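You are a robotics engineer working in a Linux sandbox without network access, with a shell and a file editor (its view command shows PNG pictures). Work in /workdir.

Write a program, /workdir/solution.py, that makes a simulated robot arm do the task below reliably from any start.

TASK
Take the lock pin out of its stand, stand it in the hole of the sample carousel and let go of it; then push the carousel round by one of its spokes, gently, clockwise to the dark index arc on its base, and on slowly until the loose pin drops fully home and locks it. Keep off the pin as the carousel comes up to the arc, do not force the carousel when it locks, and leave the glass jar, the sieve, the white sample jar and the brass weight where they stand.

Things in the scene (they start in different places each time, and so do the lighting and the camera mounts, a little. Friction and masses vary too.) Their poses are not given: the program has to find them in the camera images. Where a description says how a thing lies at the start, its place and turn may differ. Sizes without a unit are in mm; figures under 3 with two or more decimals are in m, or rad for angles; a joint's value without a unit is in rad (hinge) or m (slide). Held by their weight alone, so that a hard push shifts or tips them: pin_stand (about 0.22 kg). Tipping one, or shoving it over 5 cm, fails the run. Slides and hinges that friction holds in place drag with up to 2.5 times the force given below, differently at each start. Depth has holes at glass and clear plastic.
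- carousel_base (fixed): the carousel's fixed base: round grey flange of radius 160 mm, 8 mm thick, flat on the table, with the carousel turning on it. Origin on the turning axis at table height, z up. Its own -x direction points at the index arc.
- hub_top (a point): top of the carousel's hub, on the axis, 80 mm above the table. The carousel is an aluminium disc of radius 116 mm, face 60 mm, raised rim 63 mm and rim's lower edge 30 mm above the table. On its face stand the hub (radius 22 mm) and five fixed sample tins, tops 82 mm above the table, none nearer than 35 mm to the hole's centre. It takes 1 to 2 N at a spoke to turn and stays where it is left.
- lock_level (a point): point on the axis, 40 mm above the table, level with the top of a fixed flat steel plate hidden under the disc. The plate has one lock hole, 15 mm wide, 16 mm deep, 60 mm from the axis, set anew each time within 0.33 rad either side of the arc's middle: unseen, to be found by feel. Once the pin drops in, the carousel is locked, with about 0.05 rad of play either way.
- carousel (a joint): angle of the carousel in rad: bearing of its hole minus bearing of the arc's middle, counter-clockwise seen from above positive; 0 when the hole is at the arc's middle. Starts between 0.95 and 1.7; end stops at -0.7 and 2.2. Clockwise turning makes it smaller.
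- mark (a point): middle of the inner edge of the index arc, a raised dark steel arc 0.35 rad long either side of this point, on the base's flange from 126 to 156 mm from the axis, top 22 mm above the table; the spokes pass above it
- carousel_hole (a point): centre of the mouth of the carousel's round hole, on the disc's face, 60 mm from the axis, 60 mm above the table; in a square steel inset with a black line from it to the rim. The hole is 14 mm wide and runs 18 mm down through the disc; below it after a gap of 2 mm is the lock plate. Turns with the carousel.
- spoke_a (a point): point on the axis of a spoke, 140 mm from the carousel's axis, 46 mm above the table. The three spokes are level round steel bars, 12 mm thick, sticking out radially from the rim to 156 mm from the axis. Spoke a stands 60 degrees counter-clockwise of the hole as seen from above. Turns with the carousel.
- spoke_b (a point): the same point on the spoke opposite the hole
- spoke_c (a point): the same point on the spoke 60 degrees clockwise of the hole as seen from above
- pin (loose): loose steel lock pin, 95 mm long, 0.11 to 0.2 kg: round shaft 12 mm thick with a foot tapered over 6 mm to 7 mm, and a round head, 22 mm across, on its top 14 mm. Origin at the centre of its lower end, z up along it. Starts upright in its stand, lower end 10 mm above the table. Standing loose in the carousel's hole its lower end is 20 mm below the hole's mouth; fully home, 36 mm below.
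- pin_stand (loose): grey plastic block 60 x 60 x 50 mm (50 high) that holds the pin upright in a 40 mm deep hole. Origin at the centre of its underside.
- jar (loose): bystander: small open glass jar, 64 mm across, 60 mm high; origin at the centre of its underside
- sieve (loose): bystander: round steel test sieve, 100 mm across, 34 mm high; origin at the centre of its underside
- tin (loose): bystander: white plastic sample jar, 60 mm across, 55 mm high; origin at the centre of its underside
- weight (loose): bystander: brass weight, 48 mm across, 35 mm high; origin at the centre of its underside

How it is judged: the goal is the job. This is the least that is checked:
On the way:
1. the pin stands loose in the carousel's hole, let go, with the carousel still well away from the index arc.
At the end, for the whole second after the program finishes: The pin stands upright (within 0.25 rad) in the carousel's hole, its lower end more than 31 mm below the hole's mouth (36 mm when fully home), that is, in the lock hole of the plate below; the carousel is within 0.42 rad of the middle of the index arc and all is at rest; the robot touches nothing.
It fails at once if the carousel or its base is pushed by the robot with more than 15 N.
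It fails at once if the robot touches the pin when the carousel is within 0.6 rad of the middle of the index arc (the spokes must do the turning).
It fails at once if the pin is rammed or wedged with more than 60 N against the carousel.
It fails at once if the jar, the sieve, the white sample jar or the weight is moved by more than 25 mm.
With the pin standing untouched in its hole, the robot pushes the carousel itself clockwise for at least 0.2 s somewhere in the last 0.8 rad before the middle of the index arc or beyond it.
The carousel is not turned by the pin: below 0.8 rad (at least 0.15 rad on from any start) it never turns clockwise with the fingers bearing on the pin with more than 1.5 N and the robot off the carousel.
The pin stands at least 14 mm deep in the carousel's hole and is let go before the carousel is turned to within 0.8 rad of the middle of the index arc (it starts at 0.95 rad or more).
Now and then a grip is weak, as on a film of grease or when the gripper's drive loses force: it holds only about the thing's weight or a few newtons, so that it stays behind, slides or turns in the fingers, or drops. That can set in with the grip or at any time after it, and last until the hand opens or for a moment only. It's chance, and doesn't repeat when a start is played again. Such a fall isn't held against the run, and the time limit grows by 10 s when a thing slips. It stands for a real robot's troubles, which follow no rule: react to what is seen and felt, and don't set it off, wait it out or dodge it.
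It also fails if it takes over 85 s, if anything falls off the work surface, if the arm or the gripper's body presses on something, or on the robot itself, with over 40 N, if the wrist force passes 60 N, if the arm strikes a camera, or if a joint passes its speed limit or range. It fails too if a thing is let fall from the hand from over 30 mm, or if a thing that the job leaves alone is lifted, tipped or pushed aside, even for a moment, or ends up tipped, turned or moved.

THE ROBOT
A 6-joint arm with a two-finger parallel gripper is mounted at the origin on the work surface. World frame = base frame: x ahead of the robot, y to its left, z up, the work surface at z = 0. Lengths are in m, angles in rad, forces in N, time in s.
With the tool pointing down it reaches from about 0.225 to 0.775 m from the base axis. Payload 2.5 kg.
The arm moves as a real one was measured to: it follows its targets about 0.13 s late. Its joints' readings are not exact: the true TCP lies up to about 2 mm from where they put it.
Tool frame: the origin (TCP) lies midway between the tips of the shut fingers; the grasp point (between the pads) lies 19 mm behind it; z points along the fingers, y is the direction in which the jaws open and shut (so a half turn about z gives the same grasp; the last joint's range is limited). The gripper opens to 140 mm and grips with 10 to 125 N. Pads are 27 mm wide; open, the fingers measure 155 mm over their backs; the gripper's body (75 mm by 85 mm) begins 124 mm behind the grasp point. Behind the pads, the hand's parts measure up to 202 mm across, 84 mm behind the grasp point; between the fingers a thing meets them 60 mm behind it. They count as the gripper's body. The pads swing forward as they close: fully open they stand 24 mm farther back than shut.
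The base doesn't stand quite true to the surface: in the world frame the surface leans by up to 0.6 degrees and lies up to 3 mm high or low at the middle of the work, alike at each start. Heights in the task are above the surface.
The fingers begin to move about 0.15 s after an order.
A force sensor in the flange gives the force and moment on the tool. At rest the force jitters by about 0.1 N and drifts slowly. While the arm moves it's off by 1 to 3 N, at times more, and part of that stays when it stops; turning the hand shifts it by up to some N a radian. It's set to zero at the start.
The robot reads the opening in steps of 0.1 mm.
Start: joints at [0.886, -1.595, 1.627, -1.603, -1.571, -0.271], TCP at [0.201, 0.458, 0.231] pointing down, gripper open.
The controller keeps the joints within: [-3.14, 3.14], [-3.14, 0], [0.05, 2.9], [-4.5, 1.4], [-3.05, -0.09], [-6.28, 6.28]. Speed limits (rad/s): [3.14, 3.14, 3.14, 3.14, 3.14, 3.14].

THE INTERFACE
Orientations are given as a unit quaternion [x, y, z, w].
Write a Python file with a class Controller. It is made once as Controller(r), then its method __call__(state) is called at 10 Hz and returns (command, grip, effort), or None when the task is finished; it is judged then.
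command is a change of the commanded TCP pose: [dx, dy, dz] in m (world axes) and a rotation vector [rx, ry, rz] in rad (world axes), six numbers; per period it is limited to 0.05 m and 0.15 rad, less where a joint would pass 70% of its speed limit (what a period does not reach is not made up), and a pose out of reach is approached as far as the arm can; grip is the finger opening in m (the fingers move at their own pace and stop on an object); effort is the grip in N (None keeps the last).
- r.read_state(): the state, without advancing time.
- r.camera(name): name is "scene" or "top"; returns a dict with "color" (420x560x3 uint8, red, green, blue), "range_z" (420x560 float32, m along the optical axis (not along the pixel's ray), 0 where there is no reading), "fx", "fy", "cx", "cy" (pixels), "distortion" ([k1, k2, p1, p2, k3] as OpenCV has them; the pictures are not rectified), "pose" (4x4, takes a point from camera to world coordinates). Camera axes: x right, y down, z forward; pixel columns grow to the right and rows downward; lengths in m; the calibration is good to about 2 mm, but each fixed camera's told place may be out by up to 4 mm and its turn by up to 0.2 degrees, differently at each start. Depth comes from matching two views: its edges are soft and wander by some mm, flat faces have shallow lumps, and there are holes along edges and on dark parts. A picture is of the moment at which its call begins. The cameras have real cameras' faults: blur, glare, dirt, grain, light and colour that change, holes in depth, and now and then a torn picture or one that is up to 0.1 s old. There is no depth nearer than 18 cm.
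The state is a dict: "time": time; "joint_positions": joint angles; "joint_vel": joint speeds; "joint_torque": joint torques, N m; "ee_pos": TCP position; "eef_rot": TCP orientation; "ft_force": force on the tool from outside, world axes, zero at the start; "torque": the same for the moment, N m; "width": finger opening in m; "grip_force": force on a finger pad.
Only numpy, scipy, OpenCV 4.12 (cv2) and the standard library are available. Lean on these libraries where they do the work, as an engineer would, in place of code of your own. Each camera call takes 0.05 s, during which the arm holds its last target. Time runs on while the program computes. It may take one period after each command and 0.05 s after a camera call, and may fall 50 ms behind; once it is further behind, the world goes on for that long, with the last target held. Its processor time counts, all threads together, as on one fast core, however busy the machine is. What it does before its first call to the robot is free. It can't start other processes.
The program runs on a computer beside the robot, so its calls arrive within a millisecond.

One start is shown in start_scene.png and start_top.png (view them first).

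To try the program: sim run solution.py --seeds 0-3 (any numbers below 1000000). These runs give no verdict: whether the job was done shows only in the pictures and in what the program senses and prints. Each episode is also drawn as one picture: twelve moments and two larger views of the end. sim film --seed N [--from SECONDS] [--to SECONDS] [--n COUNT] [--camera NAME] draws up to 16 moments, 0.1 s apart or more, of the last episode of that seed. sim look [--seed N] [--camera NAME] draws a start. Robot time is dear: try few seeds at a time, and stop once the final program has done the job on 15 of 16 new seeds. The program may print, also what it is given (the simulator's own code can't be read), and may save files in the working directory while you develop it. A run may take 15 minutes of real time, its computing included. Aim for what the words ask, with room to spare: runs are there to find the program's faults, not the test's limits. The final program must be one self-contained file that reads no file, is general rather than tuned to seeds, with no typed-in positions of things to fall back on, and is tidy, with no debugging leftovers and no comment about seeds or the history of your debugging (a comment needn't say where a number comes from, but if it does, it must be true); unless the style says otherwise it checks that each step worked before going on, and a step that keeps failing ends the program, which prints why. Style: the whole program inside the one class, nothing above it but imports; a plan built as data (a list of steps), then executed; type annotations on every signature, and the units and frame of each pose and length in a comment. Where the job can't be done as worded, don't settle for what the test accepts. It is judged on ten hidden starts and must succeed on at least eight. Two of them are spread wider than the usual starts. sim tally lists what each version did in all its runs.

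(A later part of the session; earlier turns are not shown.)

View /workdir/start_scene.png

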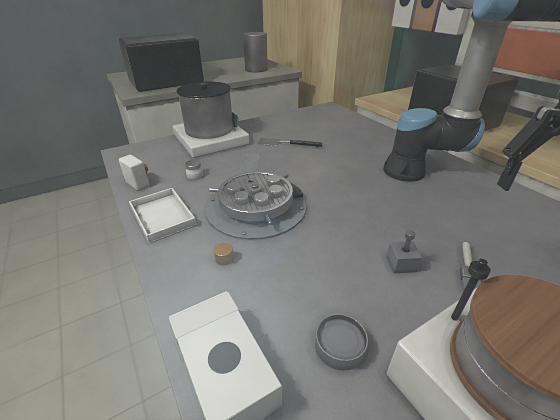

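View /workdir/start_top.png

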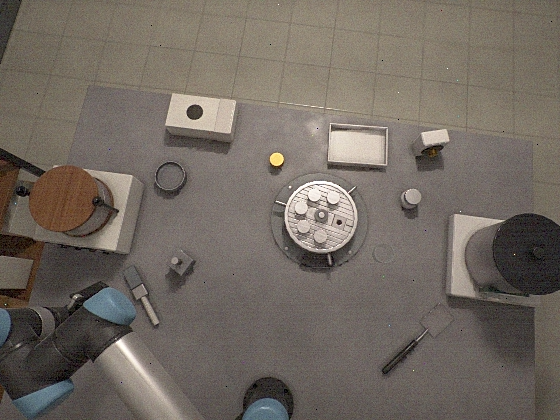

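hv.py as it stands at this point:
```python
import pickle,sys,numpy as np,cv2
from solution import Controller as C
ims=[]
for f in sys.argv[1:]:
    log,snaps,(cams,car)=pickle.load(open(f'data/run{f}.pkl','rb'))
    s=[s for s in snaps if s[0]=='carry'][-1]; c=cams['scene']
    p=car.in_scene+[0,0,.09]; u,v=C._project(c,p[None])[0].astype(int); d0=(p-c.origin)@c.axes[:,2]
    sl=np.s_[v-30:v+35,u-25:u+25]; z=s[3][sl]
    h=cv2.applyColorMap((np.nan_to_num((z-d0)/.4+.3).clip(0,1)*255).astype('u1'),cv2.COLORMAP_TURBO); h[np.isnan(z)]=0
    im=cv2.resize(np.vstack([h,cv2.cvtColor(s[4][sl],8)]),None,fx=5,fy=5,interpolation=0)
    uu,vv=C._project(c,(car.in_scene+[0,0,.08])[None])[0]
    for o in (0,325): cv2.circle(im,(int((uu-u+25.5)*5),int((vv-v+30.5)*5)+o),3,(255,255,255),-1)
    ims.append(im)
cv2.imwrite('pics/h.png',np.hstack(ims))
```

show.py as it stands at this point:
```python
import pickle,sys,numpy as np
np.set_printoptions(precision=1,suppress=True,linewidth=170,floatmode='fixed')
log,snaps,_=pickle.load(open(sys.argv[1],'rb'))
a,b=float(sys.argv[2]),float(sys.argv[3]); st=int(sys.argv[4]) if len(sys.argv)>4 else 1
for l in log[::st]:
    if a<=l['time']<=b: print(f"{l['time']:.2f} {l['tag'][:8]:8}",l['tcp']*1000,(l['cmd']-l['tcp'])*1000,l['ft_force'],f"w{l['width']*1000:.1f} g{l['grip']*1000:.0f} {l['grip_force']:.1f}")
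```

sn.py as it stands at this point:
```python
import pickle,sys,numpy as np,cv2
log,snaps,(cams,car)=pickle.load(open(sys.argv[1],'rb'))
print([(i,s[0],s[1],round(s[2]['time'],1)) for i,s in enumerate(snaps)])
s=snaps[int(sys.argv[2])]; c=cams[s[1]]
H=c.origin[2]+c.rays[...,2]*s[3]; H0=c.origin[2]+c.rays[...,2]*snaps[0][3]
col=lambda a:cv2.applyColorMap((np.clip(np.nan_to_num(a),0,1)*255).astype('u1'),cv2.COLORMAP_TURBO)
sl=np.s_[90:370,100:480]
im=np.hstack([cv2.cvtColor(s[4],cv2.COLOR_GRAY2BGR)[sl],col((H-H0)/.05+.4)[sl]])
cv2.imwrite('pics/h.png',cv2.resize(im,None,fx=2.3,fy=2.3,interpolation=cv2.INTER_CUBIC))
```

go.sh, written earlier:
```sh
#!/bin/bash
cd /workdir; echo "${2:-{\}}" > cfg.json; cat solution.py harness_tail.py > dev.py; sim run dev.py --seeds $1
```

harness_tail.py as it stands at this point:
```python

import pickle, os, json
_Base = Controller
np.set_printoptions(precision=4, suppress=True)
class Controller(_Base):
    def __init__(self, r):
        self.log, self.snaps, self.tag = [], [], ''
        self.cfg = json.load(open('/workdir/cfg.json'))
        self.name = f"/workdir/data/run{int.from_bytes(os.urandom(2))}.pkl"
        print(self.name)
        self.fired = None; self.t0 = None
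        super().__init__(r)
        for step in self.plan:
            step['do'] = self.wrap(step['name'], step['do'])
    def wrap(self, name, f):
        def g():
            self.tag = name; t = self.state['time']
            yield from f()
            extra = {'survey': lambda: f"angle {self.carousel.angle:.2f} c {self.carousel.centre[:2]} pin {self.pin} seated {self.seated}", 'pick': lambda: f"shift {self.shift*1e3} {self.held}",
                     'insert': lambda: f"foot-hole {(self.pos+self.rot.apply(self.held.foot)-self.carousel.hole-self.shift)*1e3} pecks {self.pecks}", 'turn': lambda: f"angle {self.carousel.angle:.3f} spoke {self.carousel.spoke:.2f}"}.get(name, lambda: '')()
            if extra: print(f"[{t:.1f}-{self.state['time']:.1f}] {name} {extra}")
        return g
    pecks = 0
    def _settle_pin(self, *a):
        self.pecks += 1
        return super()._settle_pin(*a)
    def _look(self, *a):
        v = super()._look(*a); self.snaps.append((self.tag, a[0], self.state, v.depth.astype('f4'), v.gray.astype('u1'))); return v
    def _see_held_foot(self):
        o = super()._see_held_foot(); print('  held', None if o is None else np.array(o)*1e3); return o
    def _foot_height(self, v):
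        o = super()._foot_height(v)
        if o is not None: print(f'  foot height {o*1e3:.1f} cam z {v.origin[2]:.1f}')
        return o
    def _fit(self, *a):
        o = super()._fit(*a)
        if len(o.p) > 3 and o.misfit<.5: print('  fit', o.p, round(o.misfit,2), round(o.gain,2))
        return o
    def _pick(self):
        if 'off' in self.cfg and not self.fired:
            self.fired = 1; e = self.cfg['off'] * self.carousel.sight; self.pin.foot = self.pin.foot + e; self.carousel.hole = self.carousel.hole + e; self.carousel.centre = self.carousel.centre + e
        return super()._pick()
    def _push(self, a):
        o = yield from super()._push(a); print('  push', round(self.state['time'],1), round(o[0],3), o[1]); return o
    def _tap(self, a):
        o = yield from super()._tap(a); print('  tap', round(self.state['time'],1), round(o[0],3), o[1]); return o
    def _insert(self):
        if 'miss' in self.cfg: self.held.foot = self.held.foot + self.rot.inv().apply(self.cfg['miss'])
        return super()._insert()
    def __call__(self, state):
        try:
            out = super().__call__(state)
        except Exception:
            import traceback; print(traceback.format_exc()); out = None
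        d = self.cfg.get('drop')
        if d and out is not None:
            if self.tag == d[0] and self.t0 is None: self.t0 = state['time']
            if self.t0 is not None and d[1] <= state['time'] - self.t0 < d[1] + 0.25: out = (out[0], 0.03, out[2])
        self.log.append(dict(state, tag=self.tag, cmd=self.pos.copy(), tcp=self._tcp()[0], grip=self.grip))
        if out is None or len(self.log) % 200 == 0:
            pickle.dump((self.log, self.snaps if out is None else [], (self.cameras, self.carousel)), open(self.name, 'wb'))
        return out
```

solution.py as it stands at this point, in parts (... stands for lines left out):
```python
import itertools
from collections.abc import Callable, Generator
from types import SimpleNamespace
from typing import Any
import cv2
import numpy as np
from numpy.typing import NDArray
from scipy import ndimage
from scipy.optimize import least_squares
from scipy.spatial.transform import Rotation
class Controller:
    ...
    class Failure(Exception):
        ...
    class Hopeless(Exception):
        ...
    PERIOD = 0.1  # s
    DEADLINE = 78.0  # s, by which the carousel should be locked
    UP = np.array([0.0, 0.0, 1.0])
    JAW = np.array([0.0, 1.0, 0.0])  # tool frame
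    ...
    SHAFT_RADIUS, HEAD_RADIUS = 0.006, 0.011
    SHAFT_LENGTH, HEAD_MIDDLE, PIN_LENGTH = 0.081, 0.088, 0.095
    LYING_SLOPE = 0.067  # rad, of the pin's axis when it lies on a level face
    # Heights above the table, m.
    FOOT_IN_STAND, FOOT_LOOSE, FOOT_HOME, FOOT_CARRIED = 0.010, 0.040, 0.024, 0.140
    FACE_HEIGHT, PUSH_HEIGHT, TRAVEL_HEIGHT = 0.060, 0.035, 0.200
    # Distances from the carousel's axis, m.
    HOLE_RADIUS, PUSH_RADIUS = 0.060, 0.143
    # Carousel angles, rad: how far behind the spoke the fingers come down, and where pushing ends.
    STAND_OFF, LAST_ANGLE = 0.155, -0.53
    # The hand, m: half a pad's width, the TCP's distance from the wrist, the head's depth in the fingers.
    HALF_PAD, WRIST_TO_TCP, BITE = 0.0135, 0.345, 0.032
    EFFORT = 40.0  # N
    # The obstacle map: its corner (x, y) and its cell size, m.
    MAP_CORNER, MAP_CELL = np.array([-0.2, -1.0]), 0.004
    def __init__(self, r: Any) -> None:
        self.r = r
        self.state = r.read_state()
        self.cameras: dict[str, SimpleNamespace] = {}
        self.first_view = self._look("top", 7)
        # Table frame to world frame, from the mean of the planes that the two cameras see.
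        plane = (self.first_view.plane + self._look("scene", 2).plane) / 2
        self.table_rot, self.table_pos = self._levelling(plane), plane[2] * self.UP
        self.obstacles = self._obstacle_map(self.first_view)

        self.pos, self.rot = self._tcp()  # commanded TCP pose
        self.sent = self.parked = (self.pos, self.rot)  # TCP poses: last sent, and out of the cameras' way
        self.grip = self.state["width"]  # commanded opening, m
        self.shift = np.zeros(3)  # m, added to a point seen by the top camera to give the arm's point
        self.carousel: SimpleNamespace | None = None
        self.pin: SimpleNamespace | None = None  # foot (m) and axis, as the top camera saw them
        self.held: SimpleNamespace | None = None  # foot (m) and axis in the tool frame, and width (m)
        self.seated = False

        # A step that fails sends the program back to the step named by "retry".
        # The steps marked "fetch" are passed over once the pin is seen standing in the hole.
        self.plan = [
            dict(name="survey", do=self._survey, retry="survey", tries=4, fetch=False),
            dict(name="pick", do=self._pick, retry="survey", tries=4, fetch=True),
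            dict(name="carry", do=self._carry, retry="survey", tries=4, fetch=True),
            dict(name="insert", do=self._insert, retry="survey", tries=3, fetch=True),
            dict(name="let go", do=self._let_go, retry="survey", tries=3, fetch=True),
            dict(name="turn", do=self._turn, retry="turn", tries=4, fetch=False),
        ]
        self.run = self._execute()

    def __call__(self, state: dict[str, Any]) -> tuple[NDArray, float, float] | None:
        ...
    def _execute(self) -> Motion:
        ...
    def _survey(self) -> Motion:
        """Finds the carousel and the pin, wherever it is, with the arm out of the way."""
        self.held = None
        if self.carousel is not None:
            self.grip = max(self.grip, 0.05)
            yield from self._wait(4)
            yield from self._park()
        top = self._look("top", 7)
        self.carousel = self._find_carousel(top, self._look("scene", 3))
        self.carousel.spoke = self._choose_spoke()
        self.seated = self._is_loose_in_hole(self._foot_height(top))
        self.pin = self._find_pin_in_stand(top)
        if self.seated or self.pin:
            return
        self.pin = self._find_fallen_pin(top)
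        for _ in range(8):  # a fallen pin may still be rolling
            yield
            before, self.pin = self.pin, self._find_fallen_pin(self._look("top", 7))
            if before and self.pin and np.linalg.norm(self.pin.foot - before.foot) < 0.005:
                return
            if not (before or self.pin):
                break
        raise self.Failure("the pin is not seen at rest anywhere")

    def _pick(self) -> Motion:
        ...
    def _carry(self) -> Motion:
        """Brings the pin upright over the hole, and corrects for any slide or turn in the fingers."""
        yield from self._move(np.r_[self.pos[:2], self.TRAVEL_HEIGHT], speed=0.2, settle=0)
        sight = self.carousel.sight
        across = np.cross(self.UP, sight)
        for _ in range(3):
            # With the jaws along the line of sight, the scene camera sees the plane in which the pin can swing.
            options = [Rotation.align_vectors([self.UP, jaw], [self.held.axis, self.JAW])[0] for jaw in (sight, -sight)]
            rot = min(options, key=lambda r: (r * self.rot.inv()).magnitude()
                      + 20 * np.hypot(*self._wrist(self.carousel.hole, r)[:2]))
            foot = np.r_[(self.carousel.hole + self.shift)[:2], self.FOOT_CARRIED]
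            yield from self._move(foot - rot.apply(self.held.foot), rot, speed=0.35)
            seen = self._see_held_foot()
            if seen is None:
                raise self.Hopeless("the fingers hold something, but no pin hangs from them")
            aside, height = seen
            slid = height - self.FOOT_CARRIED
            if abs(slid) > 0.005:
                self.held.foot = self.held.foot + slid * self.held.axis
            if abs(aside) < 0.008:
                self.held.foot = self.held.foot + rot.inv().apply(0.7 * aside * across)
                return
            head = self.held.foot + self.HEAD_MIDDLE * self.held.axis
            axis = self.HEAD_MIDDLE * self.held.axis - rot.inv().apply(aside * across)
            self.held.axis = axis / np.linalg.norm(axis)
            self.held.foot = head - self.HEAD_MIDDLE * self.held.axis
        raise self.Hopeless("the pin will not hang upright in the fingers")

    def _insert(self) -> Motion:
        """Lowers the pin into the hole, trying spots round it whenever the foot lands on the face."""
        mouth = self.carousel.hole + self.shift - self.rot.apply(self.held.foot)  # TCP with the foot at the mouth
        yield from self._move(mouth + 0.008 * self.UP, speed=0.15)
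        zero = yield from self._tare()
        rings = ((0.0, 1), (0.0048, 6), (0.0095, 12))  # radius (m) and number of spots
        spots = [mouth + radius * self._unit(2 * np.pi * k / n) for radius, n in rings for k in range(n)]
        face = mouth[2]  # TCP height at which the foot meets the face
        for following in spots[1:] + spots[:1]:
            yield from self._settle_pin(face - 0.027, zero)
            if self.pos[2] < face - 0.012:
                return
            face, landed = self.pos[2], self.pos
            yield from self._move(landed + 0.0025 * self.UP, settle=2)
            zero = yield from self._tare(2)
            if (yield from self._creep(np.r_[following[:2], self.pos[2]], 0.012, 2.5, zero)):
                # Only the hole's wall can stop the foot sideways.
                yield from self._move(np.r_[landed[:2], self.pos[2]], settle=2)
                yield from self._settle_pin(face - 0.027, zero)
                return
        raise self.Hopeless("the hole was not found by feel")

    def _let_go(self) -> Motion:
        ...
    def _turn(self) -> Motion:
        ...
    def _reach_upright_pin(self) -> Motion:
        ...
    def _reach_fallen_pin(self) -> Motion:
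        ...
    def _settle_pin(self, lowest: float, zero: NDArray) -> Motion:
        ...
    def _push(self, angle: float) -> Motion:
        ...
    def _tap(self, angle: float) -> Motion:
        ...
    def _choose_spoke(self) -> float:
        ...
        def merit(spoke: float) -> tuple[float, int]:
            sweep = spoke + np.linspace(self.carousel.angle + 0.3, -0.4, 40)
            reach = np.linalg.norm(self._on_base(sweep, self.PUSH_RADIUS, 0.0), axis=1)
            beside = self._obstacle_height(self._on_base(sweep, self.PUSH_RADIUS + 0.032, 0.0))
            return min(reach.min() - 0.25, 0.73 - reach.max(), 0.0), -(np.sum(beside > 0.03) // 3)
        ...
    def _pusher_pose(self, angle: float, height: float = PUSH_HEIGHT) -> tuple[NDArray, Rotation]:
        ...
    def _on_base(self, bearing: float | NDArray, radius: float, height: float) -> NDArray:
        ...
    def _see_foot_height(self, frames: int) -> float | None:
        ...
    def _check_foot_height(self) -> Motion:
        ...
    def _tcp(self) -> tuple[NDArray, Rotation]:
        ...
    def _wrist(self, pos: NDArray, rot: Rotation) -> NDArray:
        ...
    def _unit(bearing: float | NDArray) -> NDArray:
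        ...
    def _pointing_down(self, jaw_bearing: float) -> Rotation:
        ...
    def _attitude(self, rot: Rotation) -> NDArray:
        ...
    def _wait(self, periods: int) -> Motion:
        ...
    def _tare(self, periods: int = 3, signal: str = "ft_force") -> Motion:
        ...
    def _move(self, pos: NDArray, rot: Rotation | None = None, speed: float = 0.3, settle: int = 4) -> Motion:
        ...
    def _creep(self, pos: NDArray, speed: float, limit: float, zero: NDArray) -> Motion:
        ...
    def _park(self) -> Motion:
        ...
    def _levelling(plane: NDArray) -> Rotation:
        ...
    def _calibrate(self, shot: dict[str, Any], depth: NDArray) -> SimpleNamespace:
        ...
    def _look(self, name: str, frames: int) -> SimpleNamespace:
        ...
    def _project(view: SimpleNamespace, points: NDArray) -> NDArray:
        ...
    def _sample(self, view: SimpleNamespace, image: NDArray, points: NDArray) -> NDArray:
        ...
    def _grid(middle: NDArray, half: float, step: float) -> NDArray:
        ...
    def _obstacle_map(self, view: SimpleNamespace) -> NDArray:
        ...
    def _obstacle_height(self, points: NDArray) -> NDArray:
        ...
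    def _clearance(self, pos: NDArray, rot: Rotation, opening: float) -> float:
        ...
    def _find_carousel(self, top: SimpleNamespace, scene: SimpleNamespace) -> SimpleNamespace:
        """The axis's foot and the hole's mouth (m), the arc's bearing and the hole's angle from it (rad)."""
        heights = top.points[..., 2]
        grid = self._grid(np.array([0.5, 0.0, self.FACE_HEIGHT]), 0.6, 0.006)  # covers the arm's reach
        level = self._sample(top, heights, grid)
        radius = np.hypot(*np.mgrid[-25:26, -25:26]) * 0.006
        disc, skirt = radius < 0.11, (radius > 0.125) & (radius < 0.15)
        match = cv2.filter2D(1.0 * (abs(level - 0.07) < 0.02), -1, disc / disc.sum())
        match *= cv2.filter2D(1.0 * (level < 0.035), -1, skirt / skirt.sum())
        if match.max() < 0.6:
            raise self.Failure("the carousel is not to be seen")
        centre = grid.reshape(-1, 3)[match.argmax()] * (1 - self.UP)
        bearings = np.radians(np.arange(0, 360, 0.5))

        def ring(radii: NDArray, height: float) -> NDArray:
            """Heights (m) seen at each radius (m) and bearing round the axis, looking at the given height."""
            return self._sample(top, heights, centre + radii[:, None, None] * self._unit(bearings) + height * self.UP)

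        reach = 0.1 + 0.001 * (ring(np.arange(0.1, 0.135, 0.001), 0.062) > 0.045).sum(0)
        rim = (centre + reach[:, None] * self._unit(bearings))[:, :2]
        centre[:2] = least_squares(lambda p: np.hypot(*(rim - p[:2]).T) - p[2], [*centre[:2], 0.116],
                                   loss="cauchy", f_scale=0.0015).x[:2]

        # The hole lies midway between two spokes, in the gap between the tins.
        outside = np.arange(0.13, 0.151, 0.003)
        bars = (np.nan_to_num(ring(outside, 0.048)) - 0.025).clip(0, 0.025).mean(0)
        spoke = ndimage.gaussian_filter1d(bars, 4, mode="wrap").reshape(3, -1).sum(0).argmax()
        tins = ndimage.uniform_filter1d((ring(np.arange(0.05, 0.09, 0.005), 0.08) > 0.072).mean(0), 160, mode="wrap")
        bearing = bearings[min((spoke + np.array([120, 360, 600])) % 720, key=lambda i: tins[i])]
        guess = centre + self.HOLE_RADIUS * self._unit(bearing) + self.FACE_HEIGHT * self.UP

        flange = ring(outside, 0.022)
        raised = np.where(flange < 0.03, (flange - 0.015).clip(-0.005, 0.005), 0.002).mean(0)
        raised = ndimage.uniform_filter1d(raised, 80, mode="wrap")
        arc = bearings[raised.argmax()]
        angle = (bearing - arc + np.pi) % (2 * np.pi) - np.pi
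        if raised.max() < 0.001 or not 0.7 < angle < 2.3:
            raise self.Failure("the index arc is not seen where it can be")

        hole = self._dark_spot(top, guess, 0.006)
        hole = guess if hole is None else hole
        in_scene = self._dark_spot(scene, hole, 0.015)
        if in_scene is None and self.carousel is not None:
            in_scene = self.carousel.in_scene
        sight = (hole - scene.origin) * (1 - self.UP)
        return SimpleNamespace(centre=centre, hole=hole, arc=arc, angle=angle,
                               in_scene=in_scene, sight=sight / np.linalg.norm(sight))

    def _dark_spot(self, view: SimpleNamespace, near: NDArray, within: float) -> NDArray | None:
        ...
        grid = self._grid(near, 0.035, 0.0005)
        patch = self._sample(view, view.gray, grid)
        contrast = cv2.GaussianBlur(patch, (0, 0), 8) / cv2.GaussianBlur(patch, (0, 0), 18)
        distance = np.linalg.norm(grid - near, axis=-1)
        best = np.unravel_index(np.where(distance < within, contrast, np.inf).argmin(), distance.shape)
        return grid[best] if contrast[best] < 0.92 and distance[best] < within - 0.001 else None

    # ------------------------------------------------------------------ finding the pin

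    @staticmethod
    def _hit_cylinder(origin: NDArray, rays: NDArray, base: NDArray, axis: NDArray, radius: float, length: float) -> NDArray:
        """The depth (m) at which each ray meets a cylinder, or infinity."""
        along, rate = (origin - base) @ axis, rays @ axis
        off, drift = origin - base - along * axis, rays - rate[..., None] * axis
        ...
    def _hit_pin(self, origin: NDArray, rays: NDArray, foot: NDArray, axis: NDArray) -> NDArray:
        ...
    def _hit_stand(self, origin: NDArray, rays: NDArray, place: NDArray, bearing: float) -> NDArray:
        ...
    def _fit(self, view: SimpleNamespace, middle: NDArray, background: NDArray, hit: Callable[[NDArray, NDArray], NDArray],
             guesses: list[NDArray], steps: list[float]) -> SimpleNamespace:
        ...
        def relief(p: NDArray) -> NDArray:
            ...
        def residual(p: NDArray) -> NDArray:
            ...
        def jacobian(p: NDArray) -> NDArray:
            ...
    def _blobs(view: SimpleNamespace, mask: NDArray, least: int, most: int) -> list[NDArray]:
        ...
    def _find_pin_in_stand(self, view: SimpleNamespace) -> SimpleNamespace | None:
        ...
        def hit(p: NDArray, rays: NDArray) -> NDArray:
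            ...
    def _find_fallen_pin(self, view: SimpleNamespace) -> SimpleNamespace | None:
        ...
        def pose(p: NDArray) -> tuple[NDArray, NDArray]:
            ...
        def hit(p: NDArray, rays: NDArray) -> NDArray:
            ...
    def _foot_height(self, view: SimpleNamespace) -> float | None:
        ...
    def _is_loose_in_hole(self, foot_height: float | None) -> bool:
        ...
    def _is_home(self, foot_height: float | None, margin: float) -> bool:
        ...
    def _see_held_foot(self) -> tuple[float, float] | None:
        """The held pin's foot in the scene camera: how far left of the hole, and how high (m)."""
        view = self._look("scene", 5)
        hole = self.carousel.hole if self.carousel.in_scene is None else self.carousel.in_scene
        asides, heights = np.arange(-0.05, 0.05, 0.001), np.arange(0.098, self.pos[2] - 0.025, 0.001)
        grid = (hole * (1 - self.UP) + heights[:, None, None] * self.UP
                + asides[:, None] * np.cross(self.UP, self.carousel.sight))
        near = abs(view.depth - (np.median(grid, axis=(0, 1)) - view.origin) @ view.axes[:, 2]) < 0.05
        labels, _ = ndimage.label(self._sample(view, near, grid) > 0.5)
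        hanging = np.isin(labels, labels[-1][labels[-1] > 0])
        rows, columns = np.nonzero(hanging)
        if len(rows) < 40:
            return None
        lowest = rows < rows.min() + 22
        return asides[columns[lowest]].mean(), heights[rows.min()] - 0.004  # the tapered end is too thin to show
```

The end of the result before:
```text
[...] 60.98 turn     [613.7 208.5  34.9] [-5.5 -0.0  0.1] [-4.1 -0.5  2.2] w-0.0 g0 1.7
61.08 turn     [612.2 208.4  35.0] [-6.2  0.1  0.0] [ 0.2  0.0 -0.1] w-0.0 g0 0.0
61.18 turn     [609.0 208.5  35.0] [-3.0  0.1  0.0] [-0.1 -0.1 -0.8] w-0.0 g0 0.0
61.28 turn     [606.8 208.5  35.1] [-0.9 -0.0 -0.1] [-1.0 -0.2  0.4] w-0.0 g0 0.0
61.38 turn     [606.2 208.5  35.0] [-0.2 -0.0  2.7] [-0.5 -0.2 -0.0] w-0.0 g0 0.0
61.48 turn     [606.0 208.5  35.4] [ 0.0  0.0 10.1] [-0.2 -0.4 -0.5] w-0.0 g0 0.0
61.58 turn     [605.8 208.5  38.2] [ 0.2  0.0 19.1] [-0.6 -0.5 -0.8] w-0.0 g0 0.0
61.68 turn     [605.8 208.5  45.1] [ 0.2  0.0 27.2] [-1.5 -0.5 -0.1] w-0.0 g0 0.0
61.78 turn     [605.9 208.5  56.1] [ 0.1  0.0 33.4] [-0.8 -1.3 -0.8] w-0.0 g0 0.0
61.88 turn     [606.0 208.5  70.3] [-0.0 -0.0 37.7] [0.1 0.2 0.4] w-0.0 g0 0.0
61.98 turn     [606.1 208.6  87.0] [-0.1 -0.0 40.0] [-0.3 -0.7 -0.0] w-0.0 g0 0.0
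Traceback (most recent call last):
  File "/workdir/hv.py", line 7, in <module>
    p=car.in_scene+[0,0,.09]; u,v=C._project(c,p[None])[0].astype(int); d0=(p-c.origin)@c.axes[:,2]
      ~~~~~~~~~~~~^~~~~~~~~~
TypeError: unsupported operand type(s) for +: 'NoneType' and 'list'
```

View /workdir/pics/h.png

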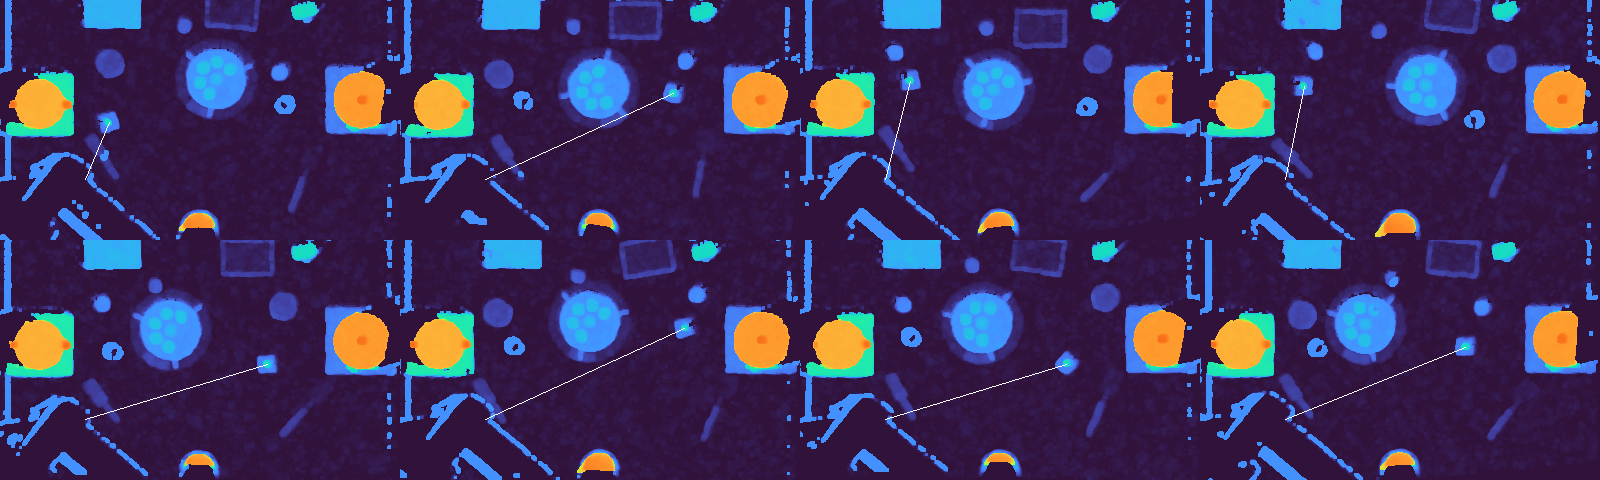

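```bash
cd /workdir; cat > hv.py <<'E'
import pickle,sys,glob,numpy as np,cv2
from types import SimpleNamespace as N
from scipy.optimize import least_squares
from solution import Controller as C
np.set_printoptions(precision=1,suppress=True)
c=C.__new__(C); ims=[]
def V(cams,s):
    k=cams[s[1]]; d=s[3].astype(float); return N(**vars(k),depth=d,gray=s[4],points=k.origin+k.rays*d[...,None])
for f in sorted(glob.glob('data/run*.pkl')):
    log,snaps,(cams,car)=pickle.load(open(f,'rb'))
    top,sc=V(cams,snaps[2]),V(cams,snaps[3]); c.carousel=None; car=c._find_carousel(top,sc)
    P=sc.points[abs(sc.points[...,2]-.046)<.009]; P=P[abs(np.hypot(*(P-car.centre)[:,:2].T)-.116)<.02]; P=P[(P-car.centre)@car.sight<-.02]
    o=least_squares(lambda p:np.hypot(*(P[:,:2]-p).T)-.116,car.centre[:2],loss='cauchy',f_scale=.0015).x-car.centre[:2]
    M=np.array([np.cross(c.UP,car.sight)[:2],car.sight[:2]])
    ins=[l for l in log if l['tag']=='insert']
    c.carousel=car; car.in_scene0=car.in_scene; car.in_scene=car.hole+np.r_[o,0]
    s=[s for s in snaps if s[0]=='carry']; h=None
    if s:
        s=s[-1]; c._look=lambda *a:V(cams,s); l=min(log,key=lambda l:abs(l['time']-s[2]['time'])); c.pos=l['tcp']; h=np.array(c._see_held_foot())*1e3
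        k=[l for l in ins if l['time']>s[2]['time']]
        fin=M@(k[-1]['tcp']-l['tcp'])[:2]*1e3 if k else None
    print(f[8:-4].ljust(6),len(P),'wall',M@o*1e3,'spot',None if car.in_scene0 is None else M@(car.in_scene0-car.hole)[:2]*1e3,'held(wall)',h,'final move',fin)
    g=c._grid(car.hole,.04,.0005); ims.append(cv2.normalize(c._sample(sc,sc.gray,g),None,0,255,cv2.NORM_MINMAX).astype('u1'))
ims+=[ims[0]*0]*(-len(ims)%8)
cv2.imwrite('pics/h.png',np.vstack([np.hstack(ims[i:i+8]) for i in range(0,len(ims),8)]))
E
python3 hv.py
```

```text
0      394 wall [-2.   2.7] spot [-3.3 -2.7] held(wall) [ -1.1 136. ] final move [1.  1.5]
10911  379 wall [0.4 2.2] spot [ 0.4 -2.9] held(wall) [ -1.7 131. ] final move [0.9 0.4]
1982   415 wall [ -1.9 -10.8] spot None held(wall) [ -1.8 138. ] final move [ 2.8 -0. ]
20090  399 wall [ 1.4 -2.4] spot [ 1.9 -6.5] held(wall) [  1.3 121. ] final move [ 0.2 -0.1]
21435  364 wall [ 4.7 -1.8] spot [ 3.5 -5.2] held(wall) [ -2.6 135. ] final move [2.2 0.1]
21914  452 wall [ 5.6 -3.5] spot [ 3.9 -8.3] held(wall) [  0. 132.] final move [-0.9 -0.9]
23987  378 wall [-3.6  3. ] spot [-3.3 -3.4] held(wall) [  4. 137.] final move [ 0.3 -1.6]
30535  419 wall [3.5 0.3] spot [ 2.9 -4. ] held(wall) [ -1.5 134. ] final move [0.9 0.2]
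32904  512 wall [-5.4 -0.6] spot [-6.3 -2.5] held(wall) [  2.3 137. ] final move [-1.2 -0.8]
51048  441 wall [3.1 3.6] spot [ 3.7 -1.5] held(wall) [ -0.8 134. ] final move [ 1.5 -0.4]
52900  387 wall [ 3.3 -3.5] spot [ 3.8 -9.6] held(wall) [ -0.3 138. ] final move [1.3 0.1]
58555  490 wall [-2.   8.4] spot [-3.4  3.8] held(wall) [ -1.4 132. ] final move [ 0.1 -0.4]
58792  429 wall [-1.9  2.2] spot [-2.1 -1.7] held(wall) [  0.4 138. ] final move [-0.2  0.1]
60364  438 wall [8.2 0.4] spot [ 7.9 -4.3] held(wall) [ -2.8 138. ] final move [ 2.2 -0.2]
64081  483 wall [-5.  -0.8] spot [-5.9 -2.8] held(wall) [  1.1 134. ] final move [-1.  -0.6]
64628  416 wall [ 3.  -1.8] spot [ 4.1 -8.5] held(wall) [  1.4 133. ] final move [ 0.2 -0.2]
```

```bash
cd /workdir; python3 - <<'E'
s=open('solution.py').read()
def rep(a,b):
    global s
    assert s.count(a)==1,(s.count(a),a)
    s=s.replace(a,b)
a=s.index("        hole = self._dark_spot(top, guess, 0.006)"); b=s.index("    # ------------------------------------------------------------------ finding the pin")
s=s[:a]+'''        hole = self._dark_spot(top, guess)
        sight = (hole - scene.origin) * (1 - self.UP)
        sight /= np.linalg.norm(sight)
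        return SimpleNamespace(centre=centre, hole=hole, arc=arc, angle=angle, sight=sight,
                               in_scene=hole + self._scene_offset(scene, centre, sight))

    def _dark_spot(self, view: SimpleNamespace, guess: NDArray) -> NDArray:
        """The middle (m) of the hole-sized dark spot close to a guess; the guess itself if there is none."""
        grid = self._grid(guess, 0.025, 0.0005)
        patch = self._sample(view, view.gray, grid)
        contrast = cv2.GaussianBlur(patch, (0, 0), 8) / cv2.GaussianBlur(patch, (0, 0), 18)
        distance = np.linalg.norm(grid - guess, axis=-1)
        best = np.unravel_index(np.where(distance < 0.006, contrast, np.inf).argmin(), distance.shape)
        return grid[best] if contrast[best] < 0.9 and distance[best] < 0.005 else guess

    def _scene_offset(self, scene: SimpleNamespace, centre: NDArray, sight: NDArray) -> NDArray:
        """How far (m) the scene camera sees the disc's near wall displaced from where the top camera sees it."""
        wall = scene.points[abs(scene.points[..., 2] - 0.046) < 0.009] - centre
        wall = wall[(abs(np.hypot(*wall.T[:2]) - self.DISC_RADIUS) < 0.02) & (wall @ sight < -0.02), :2]
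        if len(wall) < 50:
            raise self.Failure("the scene camera does not see the carousel")
        fit = least_squares(lambda p: np.hypot(*(wall - p).T) - self.DISC_RADIUS, np.zeros(2),
                            loss="cauchy", f_scale=0.0015)
        return np.r_[fit.x, 0.0]

'''+s[b:]
rep("HOLE_RADIUS, PUSH_RADIUS = 0.060, 0.143","HOLE_RADIUS, DISC_RADIUS, PUSH_RADIUS = 0.060, 0.116, 0.143")
rep("[*centre[:2], 0.116]","[*centre[:2], self.DISC_RADIUS]")
rep('''        """The axis's foot and the hole's mouth (m), the arc's bearing and the hole's angle from it (rad)."""
''','''        """Finds the axis's foot (centre) and the hole's mouth (m), the arc's bearing and the carousel's angle (rad).

        Also gives the mouth as the scene camera sees it (in_scene) and that camera's level line of sight to it.
        """
''')
rep("""        hole = self.carousel.hole if self.carousel.in_scene is None else self.carousel.in_scene
""","")
rep("grid = (hole * (1 - self.UP)","grid = (self.carousel.in_scene * (1 - self.UP)")
rep(" - 0.004  # the tapered end is too thin to show","")
rep("""            seen = self._see_held_foot()
            if seen is None:
                raise self.Hopeless("the fingers hold something, but no pin hangs from them")
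            aside, height = seen
            slid = height - self.FOOT_CARRIED
            if abs(slid) > 0.005:
                self.held.foot = self.held.foot + slid * self.held.axis
""","""            # A pin that is gripped but not seen is taken to have slid as far as it can.
            aside, height = self._see_held_foot() or (0.0, self.FOOT_CARRIED - self.BITE)
            self.held.sag = self.FOOT_CARRIED - height
""")
rep("# foot (m) and axis in the tool frame, and width (m)","# foot (m) and axis in the tool frame; width and sag (m)")
rep("mouth + 0.008 * self.UP","mouth + (0.007 + max(self.held.sag, 0.0)) * self.UP")
rep("""        spots = [mouth + radius * self._unit(2 * np.pi * k / n) for radius, n in rings for k in range(n)]
        face = mouth[2]  # TCP height at which the foot meets the face
""","""        spots = [mouth + radius * self.rot.apply(self.JAW) @ Rotation.from_euler("z", k / n * 2 * np.pi).as_matrix()
                 for radius, n in rings for k in range(n)]
        face = mouth[2] + min(self.held.sag, 0.0)  # lowest TCP height at which the foot can meet the face
""")
rep("""            if (yield from self._creep(np.r_[following[:2], self.pos[2]], 0.012, 2.5, zero)):
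                # Only the hole's wall can stop the foot sideways.
""","""            blocked = yield from self._creep(np.r_[following[:2], self.pos[2]], 0.012, 2.5, zero)
            if blocked or self.state["width"] > self.held.width + 0.0035:
                # Only the hole's wall can stop the foot sideways, or prise a weak grip open.
""")
rep("""            self.grip = max(self.grip, 0.05)
""","""            self.pos = np.r_[self.pos[:2], max(self.pos[2], self._tcp()[0][2])]  # halts any descent
            self.grip = self.state["width"] + 0.014
""")
rep("0.73 - reach.max()","0.755 - reach.max()")
open('solution.py','w').write(s)
h=open('harness_tail.py').read()
h=h.replace("        return super()._pick()","""        first = self.first; self.first = False
        if first: self.pin.foot = self.pin.foot + self.cfg.get('slid', 0) * self.UP
        yield from super()._pick()
        if first and 'turned' in self.cfg:
            head = self.held.foot + .088 * self.held.axis; self.held.axis = Rotation.from_rotvec(self.cfg['turned'] * self.JAW).apply(self.held.axis); self.held.foot = head - .088 * self.held.axis
    first = True""")
h=h.replace("d[1] + 0.25: out = (out[0], 0.03, out[2])","d[1] + (d[2] if len(d) > 2 else 0.25) and self.tag in (d[0], 'insert'): out = (out[0], 0.0225 if len(d) > 2 else 0.03, out[2])")
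open('harness_tail.py','w').write(h)
E
f() { ./go.sh "$@" | grep -v -e drawn -e printed; }; f 18-18 '{"slid":0.018}'; f 19-19 '{"turned":0.2}'; f 20-20 '{"drop":["insert",2.0,30]}'; f 21-22 '{"drop":["carry",1.7]}'
```

```text
seed 18: ran (48.91 s, 0.11 s of it while the program computed)
  peaks (forces smoothed over 0.04 s; joint_speed as a share of its limit): {'wrist_N': 6.54, 'joint_speed': 0.65}
    /workdir/data/run5318.pkl
    [0.5-0.5] survey angle 1.30 c [0.5848 0.0052] pin namespace(foot=array([ 0.4437, -0.296 ,  0.01  ]), axis=array([0., 0., 1.])) seated False
    [0.5-8.8] pick shift [0. 0. 0.] namespace(foot=array([ 0.   , -0.   ,  0.056]), axis=array([-0.,  0., -1.]), width=0.019518999999999998)
      held [ -1.3392 121.    ]
    [11.3-21.2] insert foot-hole [ 0.4162 -0.3801 -2.1716] pecks 2
      foot height 37.4 cam z 1.2
      push 44.9 0.044 over the lock
      foot height 25.0 cam z 1.2
      tap 45.1 0.044 home
      foot height 23.4 cam z 1.2
    [23.7-47.4] turn angle 0.044 spoke 1.05
    47.4 s: the pin is home and the carousel is locked.
1 run
seed 19: ran (48.11 s, 0.16 s of it while the program computed)
  peaks (forces smoothed over 0.04 s; joint_speed as a share of its limit): {'wrist_N': 4.61, 'joint_speed': 0.66}
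    /workdir/data/run60197.pkl
    [0.5-0.5] survey angle 1.19 c [0.5861 0.0556] pin namespace(foot=array([ 0.4315, -0.2331,  0.01  ]), axis=array([0., 0., 1.])) seated False
    [0.5-8.8] pick shift [0. 0. 0.] namespace(foot=array([0.0175, 0.    , 0.0542]), axis=array([-0.1987,  0.    , -0.9801]), width=0.020263999999999997)
      held [ 13.8507 141.    ]
      held [  2.0363 139.    ]
    [12.4-20.3] insert foot-hole [  0.2727  -0.6557 -19.7786] pecks 1
      foot height 37.5 cam z 1.2
      push 44.1 0.013 over the lock
      foot height 24.5 cam z 1.2
      tap 44.3 0.013 home
      foot height 23.0 cam z 1.2
    [22.9-46.6] turn angle 0.013 spoke 1.05
    46.6 s: the pin is home and the carousel is locked.
1 run
seed 20: ran (49.68 s, 0.07 s of it while the program computed)
  peaks (forces smoothed over 0.04 s; joint_speed as a share of its limit): {'wrist_N': 4.81, 'joint_speed': 0.41}
    /workdir/data/run42621.pkl
    [0.5-0.5] survey angle 1.46 c [ 0.5772 -0.1088] pin namespace(foot=array([ 0.4958, -0.3953,  0.01  ]), axis=array([0., 0., 1.])) seated False
    [0.5-9.2] pick shift [0. 0. 0.] namespace(foot=array([-0.   , -0.   ,  0.056]), axis=array([ 0.,  0., -1.]), width=0.019965999999999998)
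      held [ -0.8775 140.    ]
    [11.8-24.3] insert foot-hole [ -1.5904  -3.8555 -28.7305] pecks 2
      foot height 36.5 cam z 1.2
      push 45.6 0.305 over the lock
      foot height 22.2 cam z 1.2
      tap 45.8 0.305 home
      foot height 24.0 cam z 1.2
    [29.7-48.1] turn angle 0.305 spoke 1.05
    48.1 s: the pin is home and the carousel is locked.
1 run
seed 21: ran (81.01 s, 1.16 s of it while the program computed)
  peaks (forces smoothed over 0.04 s; joint_speed as a share of its limit): {'wrist_N': 26.73, 'joint_speed': 0.69}
    /workdir/data/run9297.pkl
    [0.5-0.5] survey angle 1.66 c [ 0.6147 -0.0275] pin namespace(foot=array([0.4241, 0.2398, 0.01  ]), axis=array([0., 0., 1.])) seated False
    8.0 s: step 'pick' failed: the fingers grip with only 3.2 N
    [8.0-11.6] survey angle 1.65 c [ 0.6146 -0.0272] pin namespace(foot=array([0.4236, 0.2397, 0.01  ]), axis=array([0., 0., 1.])) seated False
    [11.6-19.2] pick shift [-1.736  -3.6103  0.    ] namespace(foot=array([-0.   , -0.   ,  0.056]), axis=array([ 0.,  0., -1.]), width=0.019965999999999998)
    21.5 s: step 'carry' failed: the pin slipped out of the fingers
      fit [ 0.7285 -0.0854  0.0252  0.5648 -0.6494] 0.44 0.31
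      fit [ 0.5789 -0.1701  0.0032 -0.1853 -0.0698] 0.42 0.28
      fit [ 0.4074  0.0472  0.0078 -1.8471  0.0062] 0.18 1.31
      fit [ 0.3997 -0.616   0.0337 -3.2371 -1.4004] 0.36 0.24
      fit [ 0.7074 -0.109   0.0245 -0.3727 -0.682 ] 0.42 0.17
      fit [ 0.4088  0.0467  0.0074 -1.8474 -0.0191] 0.22 1.16
    [21.5-26.2] survey angle 1.66 c [ 0.6148 -0.0272] pin namespace(foot=array([0.4217, 0.0924, 0.0083]), axis=array([-0.273 , -0.9618, -0.0191])) seated False
    [26.2-35.5] pick shift [-1.736  -3.6103  0.    ] namespace(foot=array([0.0306, 0.    , 0.0289]), axis=array([-0.7446,  0.    , -0.6676]), width=0.008641999999999999)
      held [  5.3587 135.    ]
    [39.5-48.6] insert foot-hole [ -2.8179  -0.6726 -19.8797] pecks 1
      foot height 38.6 cam z 1.2
      push 77.0 -0.289 over the lock
      foot height 22.0 cam z 1.2
      tap 77.2 -0.289 home
      foot height 24.8 cam z 1.2
    [51.4-79.5] turn angle -0.289 spoke 1.05
    79.5 s: the pin is home and the carousel is locked.
seed 22: ran (67.37 s, 0.47 s of it while the program computed)
  peaks (forces smoothed over 0.04 s; joint_speed as a share of its limit): {'wrist_N': 4.5, 'joint_speed': 0.6}
    /workdir/data/run25808.pkl
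    [0.5-0.5] survey angle 0.97 c [ 0.5873 -0.0384] pin namespace(foot=array([0.5139, 0.2048, 0.01  ]), axis=array([0., 0., 1.])) seated False
    [0.5-8.5] pick shift [0.9252 1.7669 0.    ] namespace(foot=array([ 0.   , -0.   ,  0.056]), axis=array([-0.,  0., -1.]), width=0.019965999999999998)
    10.8 s: step 'carry' failed: the pin slipped out of the fingers
      fit [ 0.6733  0.3463  0.0175 -2.8089  1.07  ] 0.44 1.27
      fit [ 0.5465 -0.0758  0.0679 -1.5408  0.031 ] 0.23 1.49
      fit [ 0.6523  0.3386  0.0153 -0.3205  1.5591] 0.41 1.29
      fit [ 0.5469 -0.076   0.067  -1.5545  0.0377] 0.22 1.47
    [10.8-15.2] survey angle 0.98 c [ 0.5875 -0.0387] pin namespace(foot=array([ 0.5461, -0.0286,  0.0638]), axis=array([ 0.0163, -0.9976,  0.0669])) seated False
    [15.2-26.4] pick shift [0.9252 1.7669 0.    ] namespace(foot=array([ 0.0534, -0.    ,  0.057 ]), axis=array([-0.6844,  0.    , -0.7291]), width=0.018774)
      held [  8.2115 141.    ]
      held [  0.3543 141.    ]
    [30.5-46.8] insert foot-hole [ -1.8804  -4.2429 -21.7998] pecks 5
      foot height 37.1 cam z 1.2
      push 63.3 0.253 over the lock
      foot height 24.4 cam z 1.2
      tap 63.5 0.253 home
      foot height 23.7 cam z 1.2
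    [49.3-65.8] turn angle 0.253 spoke 1.05
    65.8 s: the pin is home and the carousel is locked.
2 run
```

```bash
cd /workdir; python3 show.py data/run9297.pkl 33.6 36; python3 show.py data/run25808.pkl 24.3 26.7 ; python3 sn.py data/run25808.pkl 4
```

View /workdir/pics/h.png

```text
33.66 pick     [408.5  48.3  11.9] [-0.0  0.0 -2.1] [1.0 1.2 0.9] w50.1 g50 0.0
33.76 pick     [408.5  48.3  10.9] [-0.0 -0.0 -2.1] [0.4 1.2 0.9] w50.1 g50 0.0
33.86 pick     [408.5  48.3   9.9] [-0.0 -0.0 -2.1] [0.4 1.2 1.1] w50.1 g50 0.0
33.96 pick     [408.5  48.3   9.0] [-0.0  0.0 -2.1] [-0.1  1.4  1.6] w50.1 g50 0.0
34.06 pick     [408.5  48.3   8.0] [-0.0  0.0 -2.1] [0.0 1.7 1.6] w50.1 g50 0.0
34.16 pick     [408.5  48.3   7.0] [-0.0  0.0 -2.1] [0.2 1.5 1.3] w50.1 g50 0.0
34.26 pick     [408.5  48.3   6.1] [-0.0  0.0 -2.1] [0.4 1.0 1.2] w50.1 g50 0.0
34.36 pick     [408.5  48.3   5.1] [-0.0 -0.0 -2.1] [0.0 0.8 2.6] w50.1 g50 0.7
34.46 pick     [408.7  48.3   4.4] [-0.1 -0.0  1.5] [-6.2 -2.2 20.3] w50.1 g50 9.6
34.56 pick     [408.8  48.3   4.4] [-0.3 -0.0  3.0] [-7.5 -2.1 20.3] w50.1 g50 9.8
34.66 pick     [408.6  48.3   5.5] [-0.1  0.0  1.9] [1.2 1.3 0.7] w50.1 g50 0.0
34.76 pick     [408.6  48.2   6.9] [-0.1  0.1  0.5] [0.9 1.1 1.5] w50.1 g50 0.0
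34.86 pick     [408.5  48.3   7.3] [-0.0  0.0  0.1] [0.4 1.2 1.0] w50.1 g0 0.0
34.96 pick     [408.5  48.3   7.4] [-0.0  0.0  0.0] [0.2 1.1 1.6] w50.1 g0 0.0
35.06 pick     [408.5  48.3   7.4] [-0.0  0.0 -0.0] [0.4 1.5 0.8] w40.1 g0 0.0
35.16 pick     [408.4  48.4   7.4] [ 0.1 -0.1  0.0] [-0.6  2.3  0.6] w15.2 g0 0.1
35.26 pick     [408.6  48.3   7.5] [-0.1  0.0 -0.1] [0.7 1.1 2.0] w8.6 g0 40.5
35.36 pick     [408.6  48.3   7.5] [-0.1  0.0 -0.1] [0.8 0.6 2.0] w8.6 g0 40.5
35.46 carry    [408.6  48.3   7.5] [-0.1 -0.0  2.4] [0.8 0.9 2.2] w8.6 g0 40.5
35.56 carry    [408.4  48.3   7.8] [ 0.1 -0.0  9.0] [ 0.7  0.8 -0.5] w8.6 g0 40.4
35.66 carry    [408.3  48.4  10.3] [ 0.2 -0.1 17.1] [ 0.8  1.1 -0.7] w8.6 g0 40.4
35.76 carry    [408.3  48.4  16.5] [ 0.2 -0.1 24.7] [ 0.3  1.6 -1.3] w8.6 g0 40.4
35.86 carry    [408.4  48.3  26.4] [ 0.1 -0.0 30.9] [ 1.2  0.0 -2.2] w8.6 g0 40.4
35.96 carry    [408.5  48.2  39.5] [ 0.0  0.1 35.7] [ 0.3 -0.3 -1.8] w8.6 g0 40.4
24.37 pick     [ 548.3 -104.8   71.5] [-0.0  0.0 -1.1] [ 0.5  0.5 -0.0] w50.1 g50 0.0
24.47 pick     [ 548.3 -104.8   71.0] [-0.0 -0.0 -1.1] [-0.3  0.7  0.5] w50.1 g50 0.0
24.57 pick     [ 548.3 -104.8   70.5] [ 0.0 -0.0 -1.1] [0.0 0.8 0.1] w50.1 g50 0.0
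24.67 pick     [ 548.3 -104.8   70.0] [ 0.0 -0.0 -1.1] [0.3 0.5 0.0] w50.1 g50 0.0
24.77 pick     [ 548.3 -104.8   69.5] [-0.0  0.0 -1.1] [ 0.1  0.9 -0.2] w50.1 g50 0.0
24.87 pick     [ 548.3 -104.8   69.1] [-0.0  0.0 -1.1] [-0.2  0.8  0.4] w50.1 g50 0.0
24.97 pick     [ 548.3 -104.8   68.6] [-0.0  0.0 -1.1] [0.1 0.6 0.4] w50.1 g50 0.0
25.07 pick     [ 548.3 -104.8   68.1] [ 0.0  0.0 -1.1] [-0.2  0.9  0.4] w50.1 g50 0.0
25.17 pick     [ 548.3 -104.8   67.6] [-0.0  0.0 -1.1] [-0.4  0.6 -0.1] w50.1 g50 0.0
25.27 pick     [ 548.3 -104.8   67.1] [-0.0 -0.0 -1.1] [-0.3  0.0  0.3] w50.1 g50 0.1
25.37 pick     [ 548.3 -104.8   66.7] [-0.0 -0.0  1.5] [-0.3  0.4  2.4] w50.1 g50 1.1
25.47 pick     [ 548.3 -104.7   66.7] [-0.0 -0.0  3.0] [-0.3  1.0  2.0] w50.1 g50 0.8
25.57 pick     [ 548.3 -104.8   67.9] [ 0.0 -0.0  1.8] [ 0.2  0.8 -0.1] w50.1 g50 0.0
25.67 pick     [ 548.3 -104.8   69.2] [-0.0  0.0  0.5] [-0.1  0.5 -0.5] w50.1 g50 0.0
25.77 pick     [ 548.3 -104.8   69.6] [-0.0  0.0  0.1] [ 0.1  0.6 -0.3] w50.1 g0 0.0
25.87 pick     [ 548.3 -104.8   69.6] [-0.0  0.0  0.0] [ 0.2  0.5 -0.3] w50.1 g0 0.0
25.97 pick     [ 548.3 -104.8   69.7] [-0.0 -0.0 -0.0] [ 0.5  0.6 -0.3] w40.1 g0 0.0
26.07 pick     [ 548.4 -104.9   69.8] [-0.1  0.1 -0.1] [ 0.8 -0.5  1.9] w18.8 g0 39.4
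26.17 pick     [ 548.5 -104.9   69.8] [-0.2  0.1 -0.2] [ 0.9 -0.3  1.7] w18.8 g0 38.8
26.27 pick     [ 548.5 -104.9   69.8] [-0.2  0.1 -0.2] [ 1.1 -0.1  1.7] w18.8 g0 38.8
26.37 carry    [ 548.5 -104.9   69.9] [-0.2  0.1  3.5] [ 1.0 -0.3  1.5] w18.8 g0 38.8
26.47 carry    [ 548.4 -104.8   70.3] [-0.2  0.1 12.9] [ 2.0  0.6 -2.6] w18.8 g0 38.8
26.57 carry    [ 548.4 -104.7   73.9] [-0.1 -0.1 23.9] [ 1.7  0.7 -3.7] w18.8 g0 38.8
26.67 carry    [ 548.3 -104.9   82.6] [-0.0  0.1 32.9] [ 2.8  0.8 -4.1] w18.8 g0 38.9
[(0, '', 'top', 0.0), (1, '', 'scene', 0.0), (2, 'survey', 'top', 0.5), (3, 'survey', 'scene', 0.5), (4, 'survey', 'top', 14.4), (5, 'survey', 'scene', 14.4), (6, 'survey', 'top', 15.2), (7, 'carry', 'scene', 29.7), (8, 'carry', 'scene', 30.5), (9, 'let go', 'top', 49.3), (10, 'turn', 'top', 63.5), (11, 'turn', 'top', 65.8)]
```

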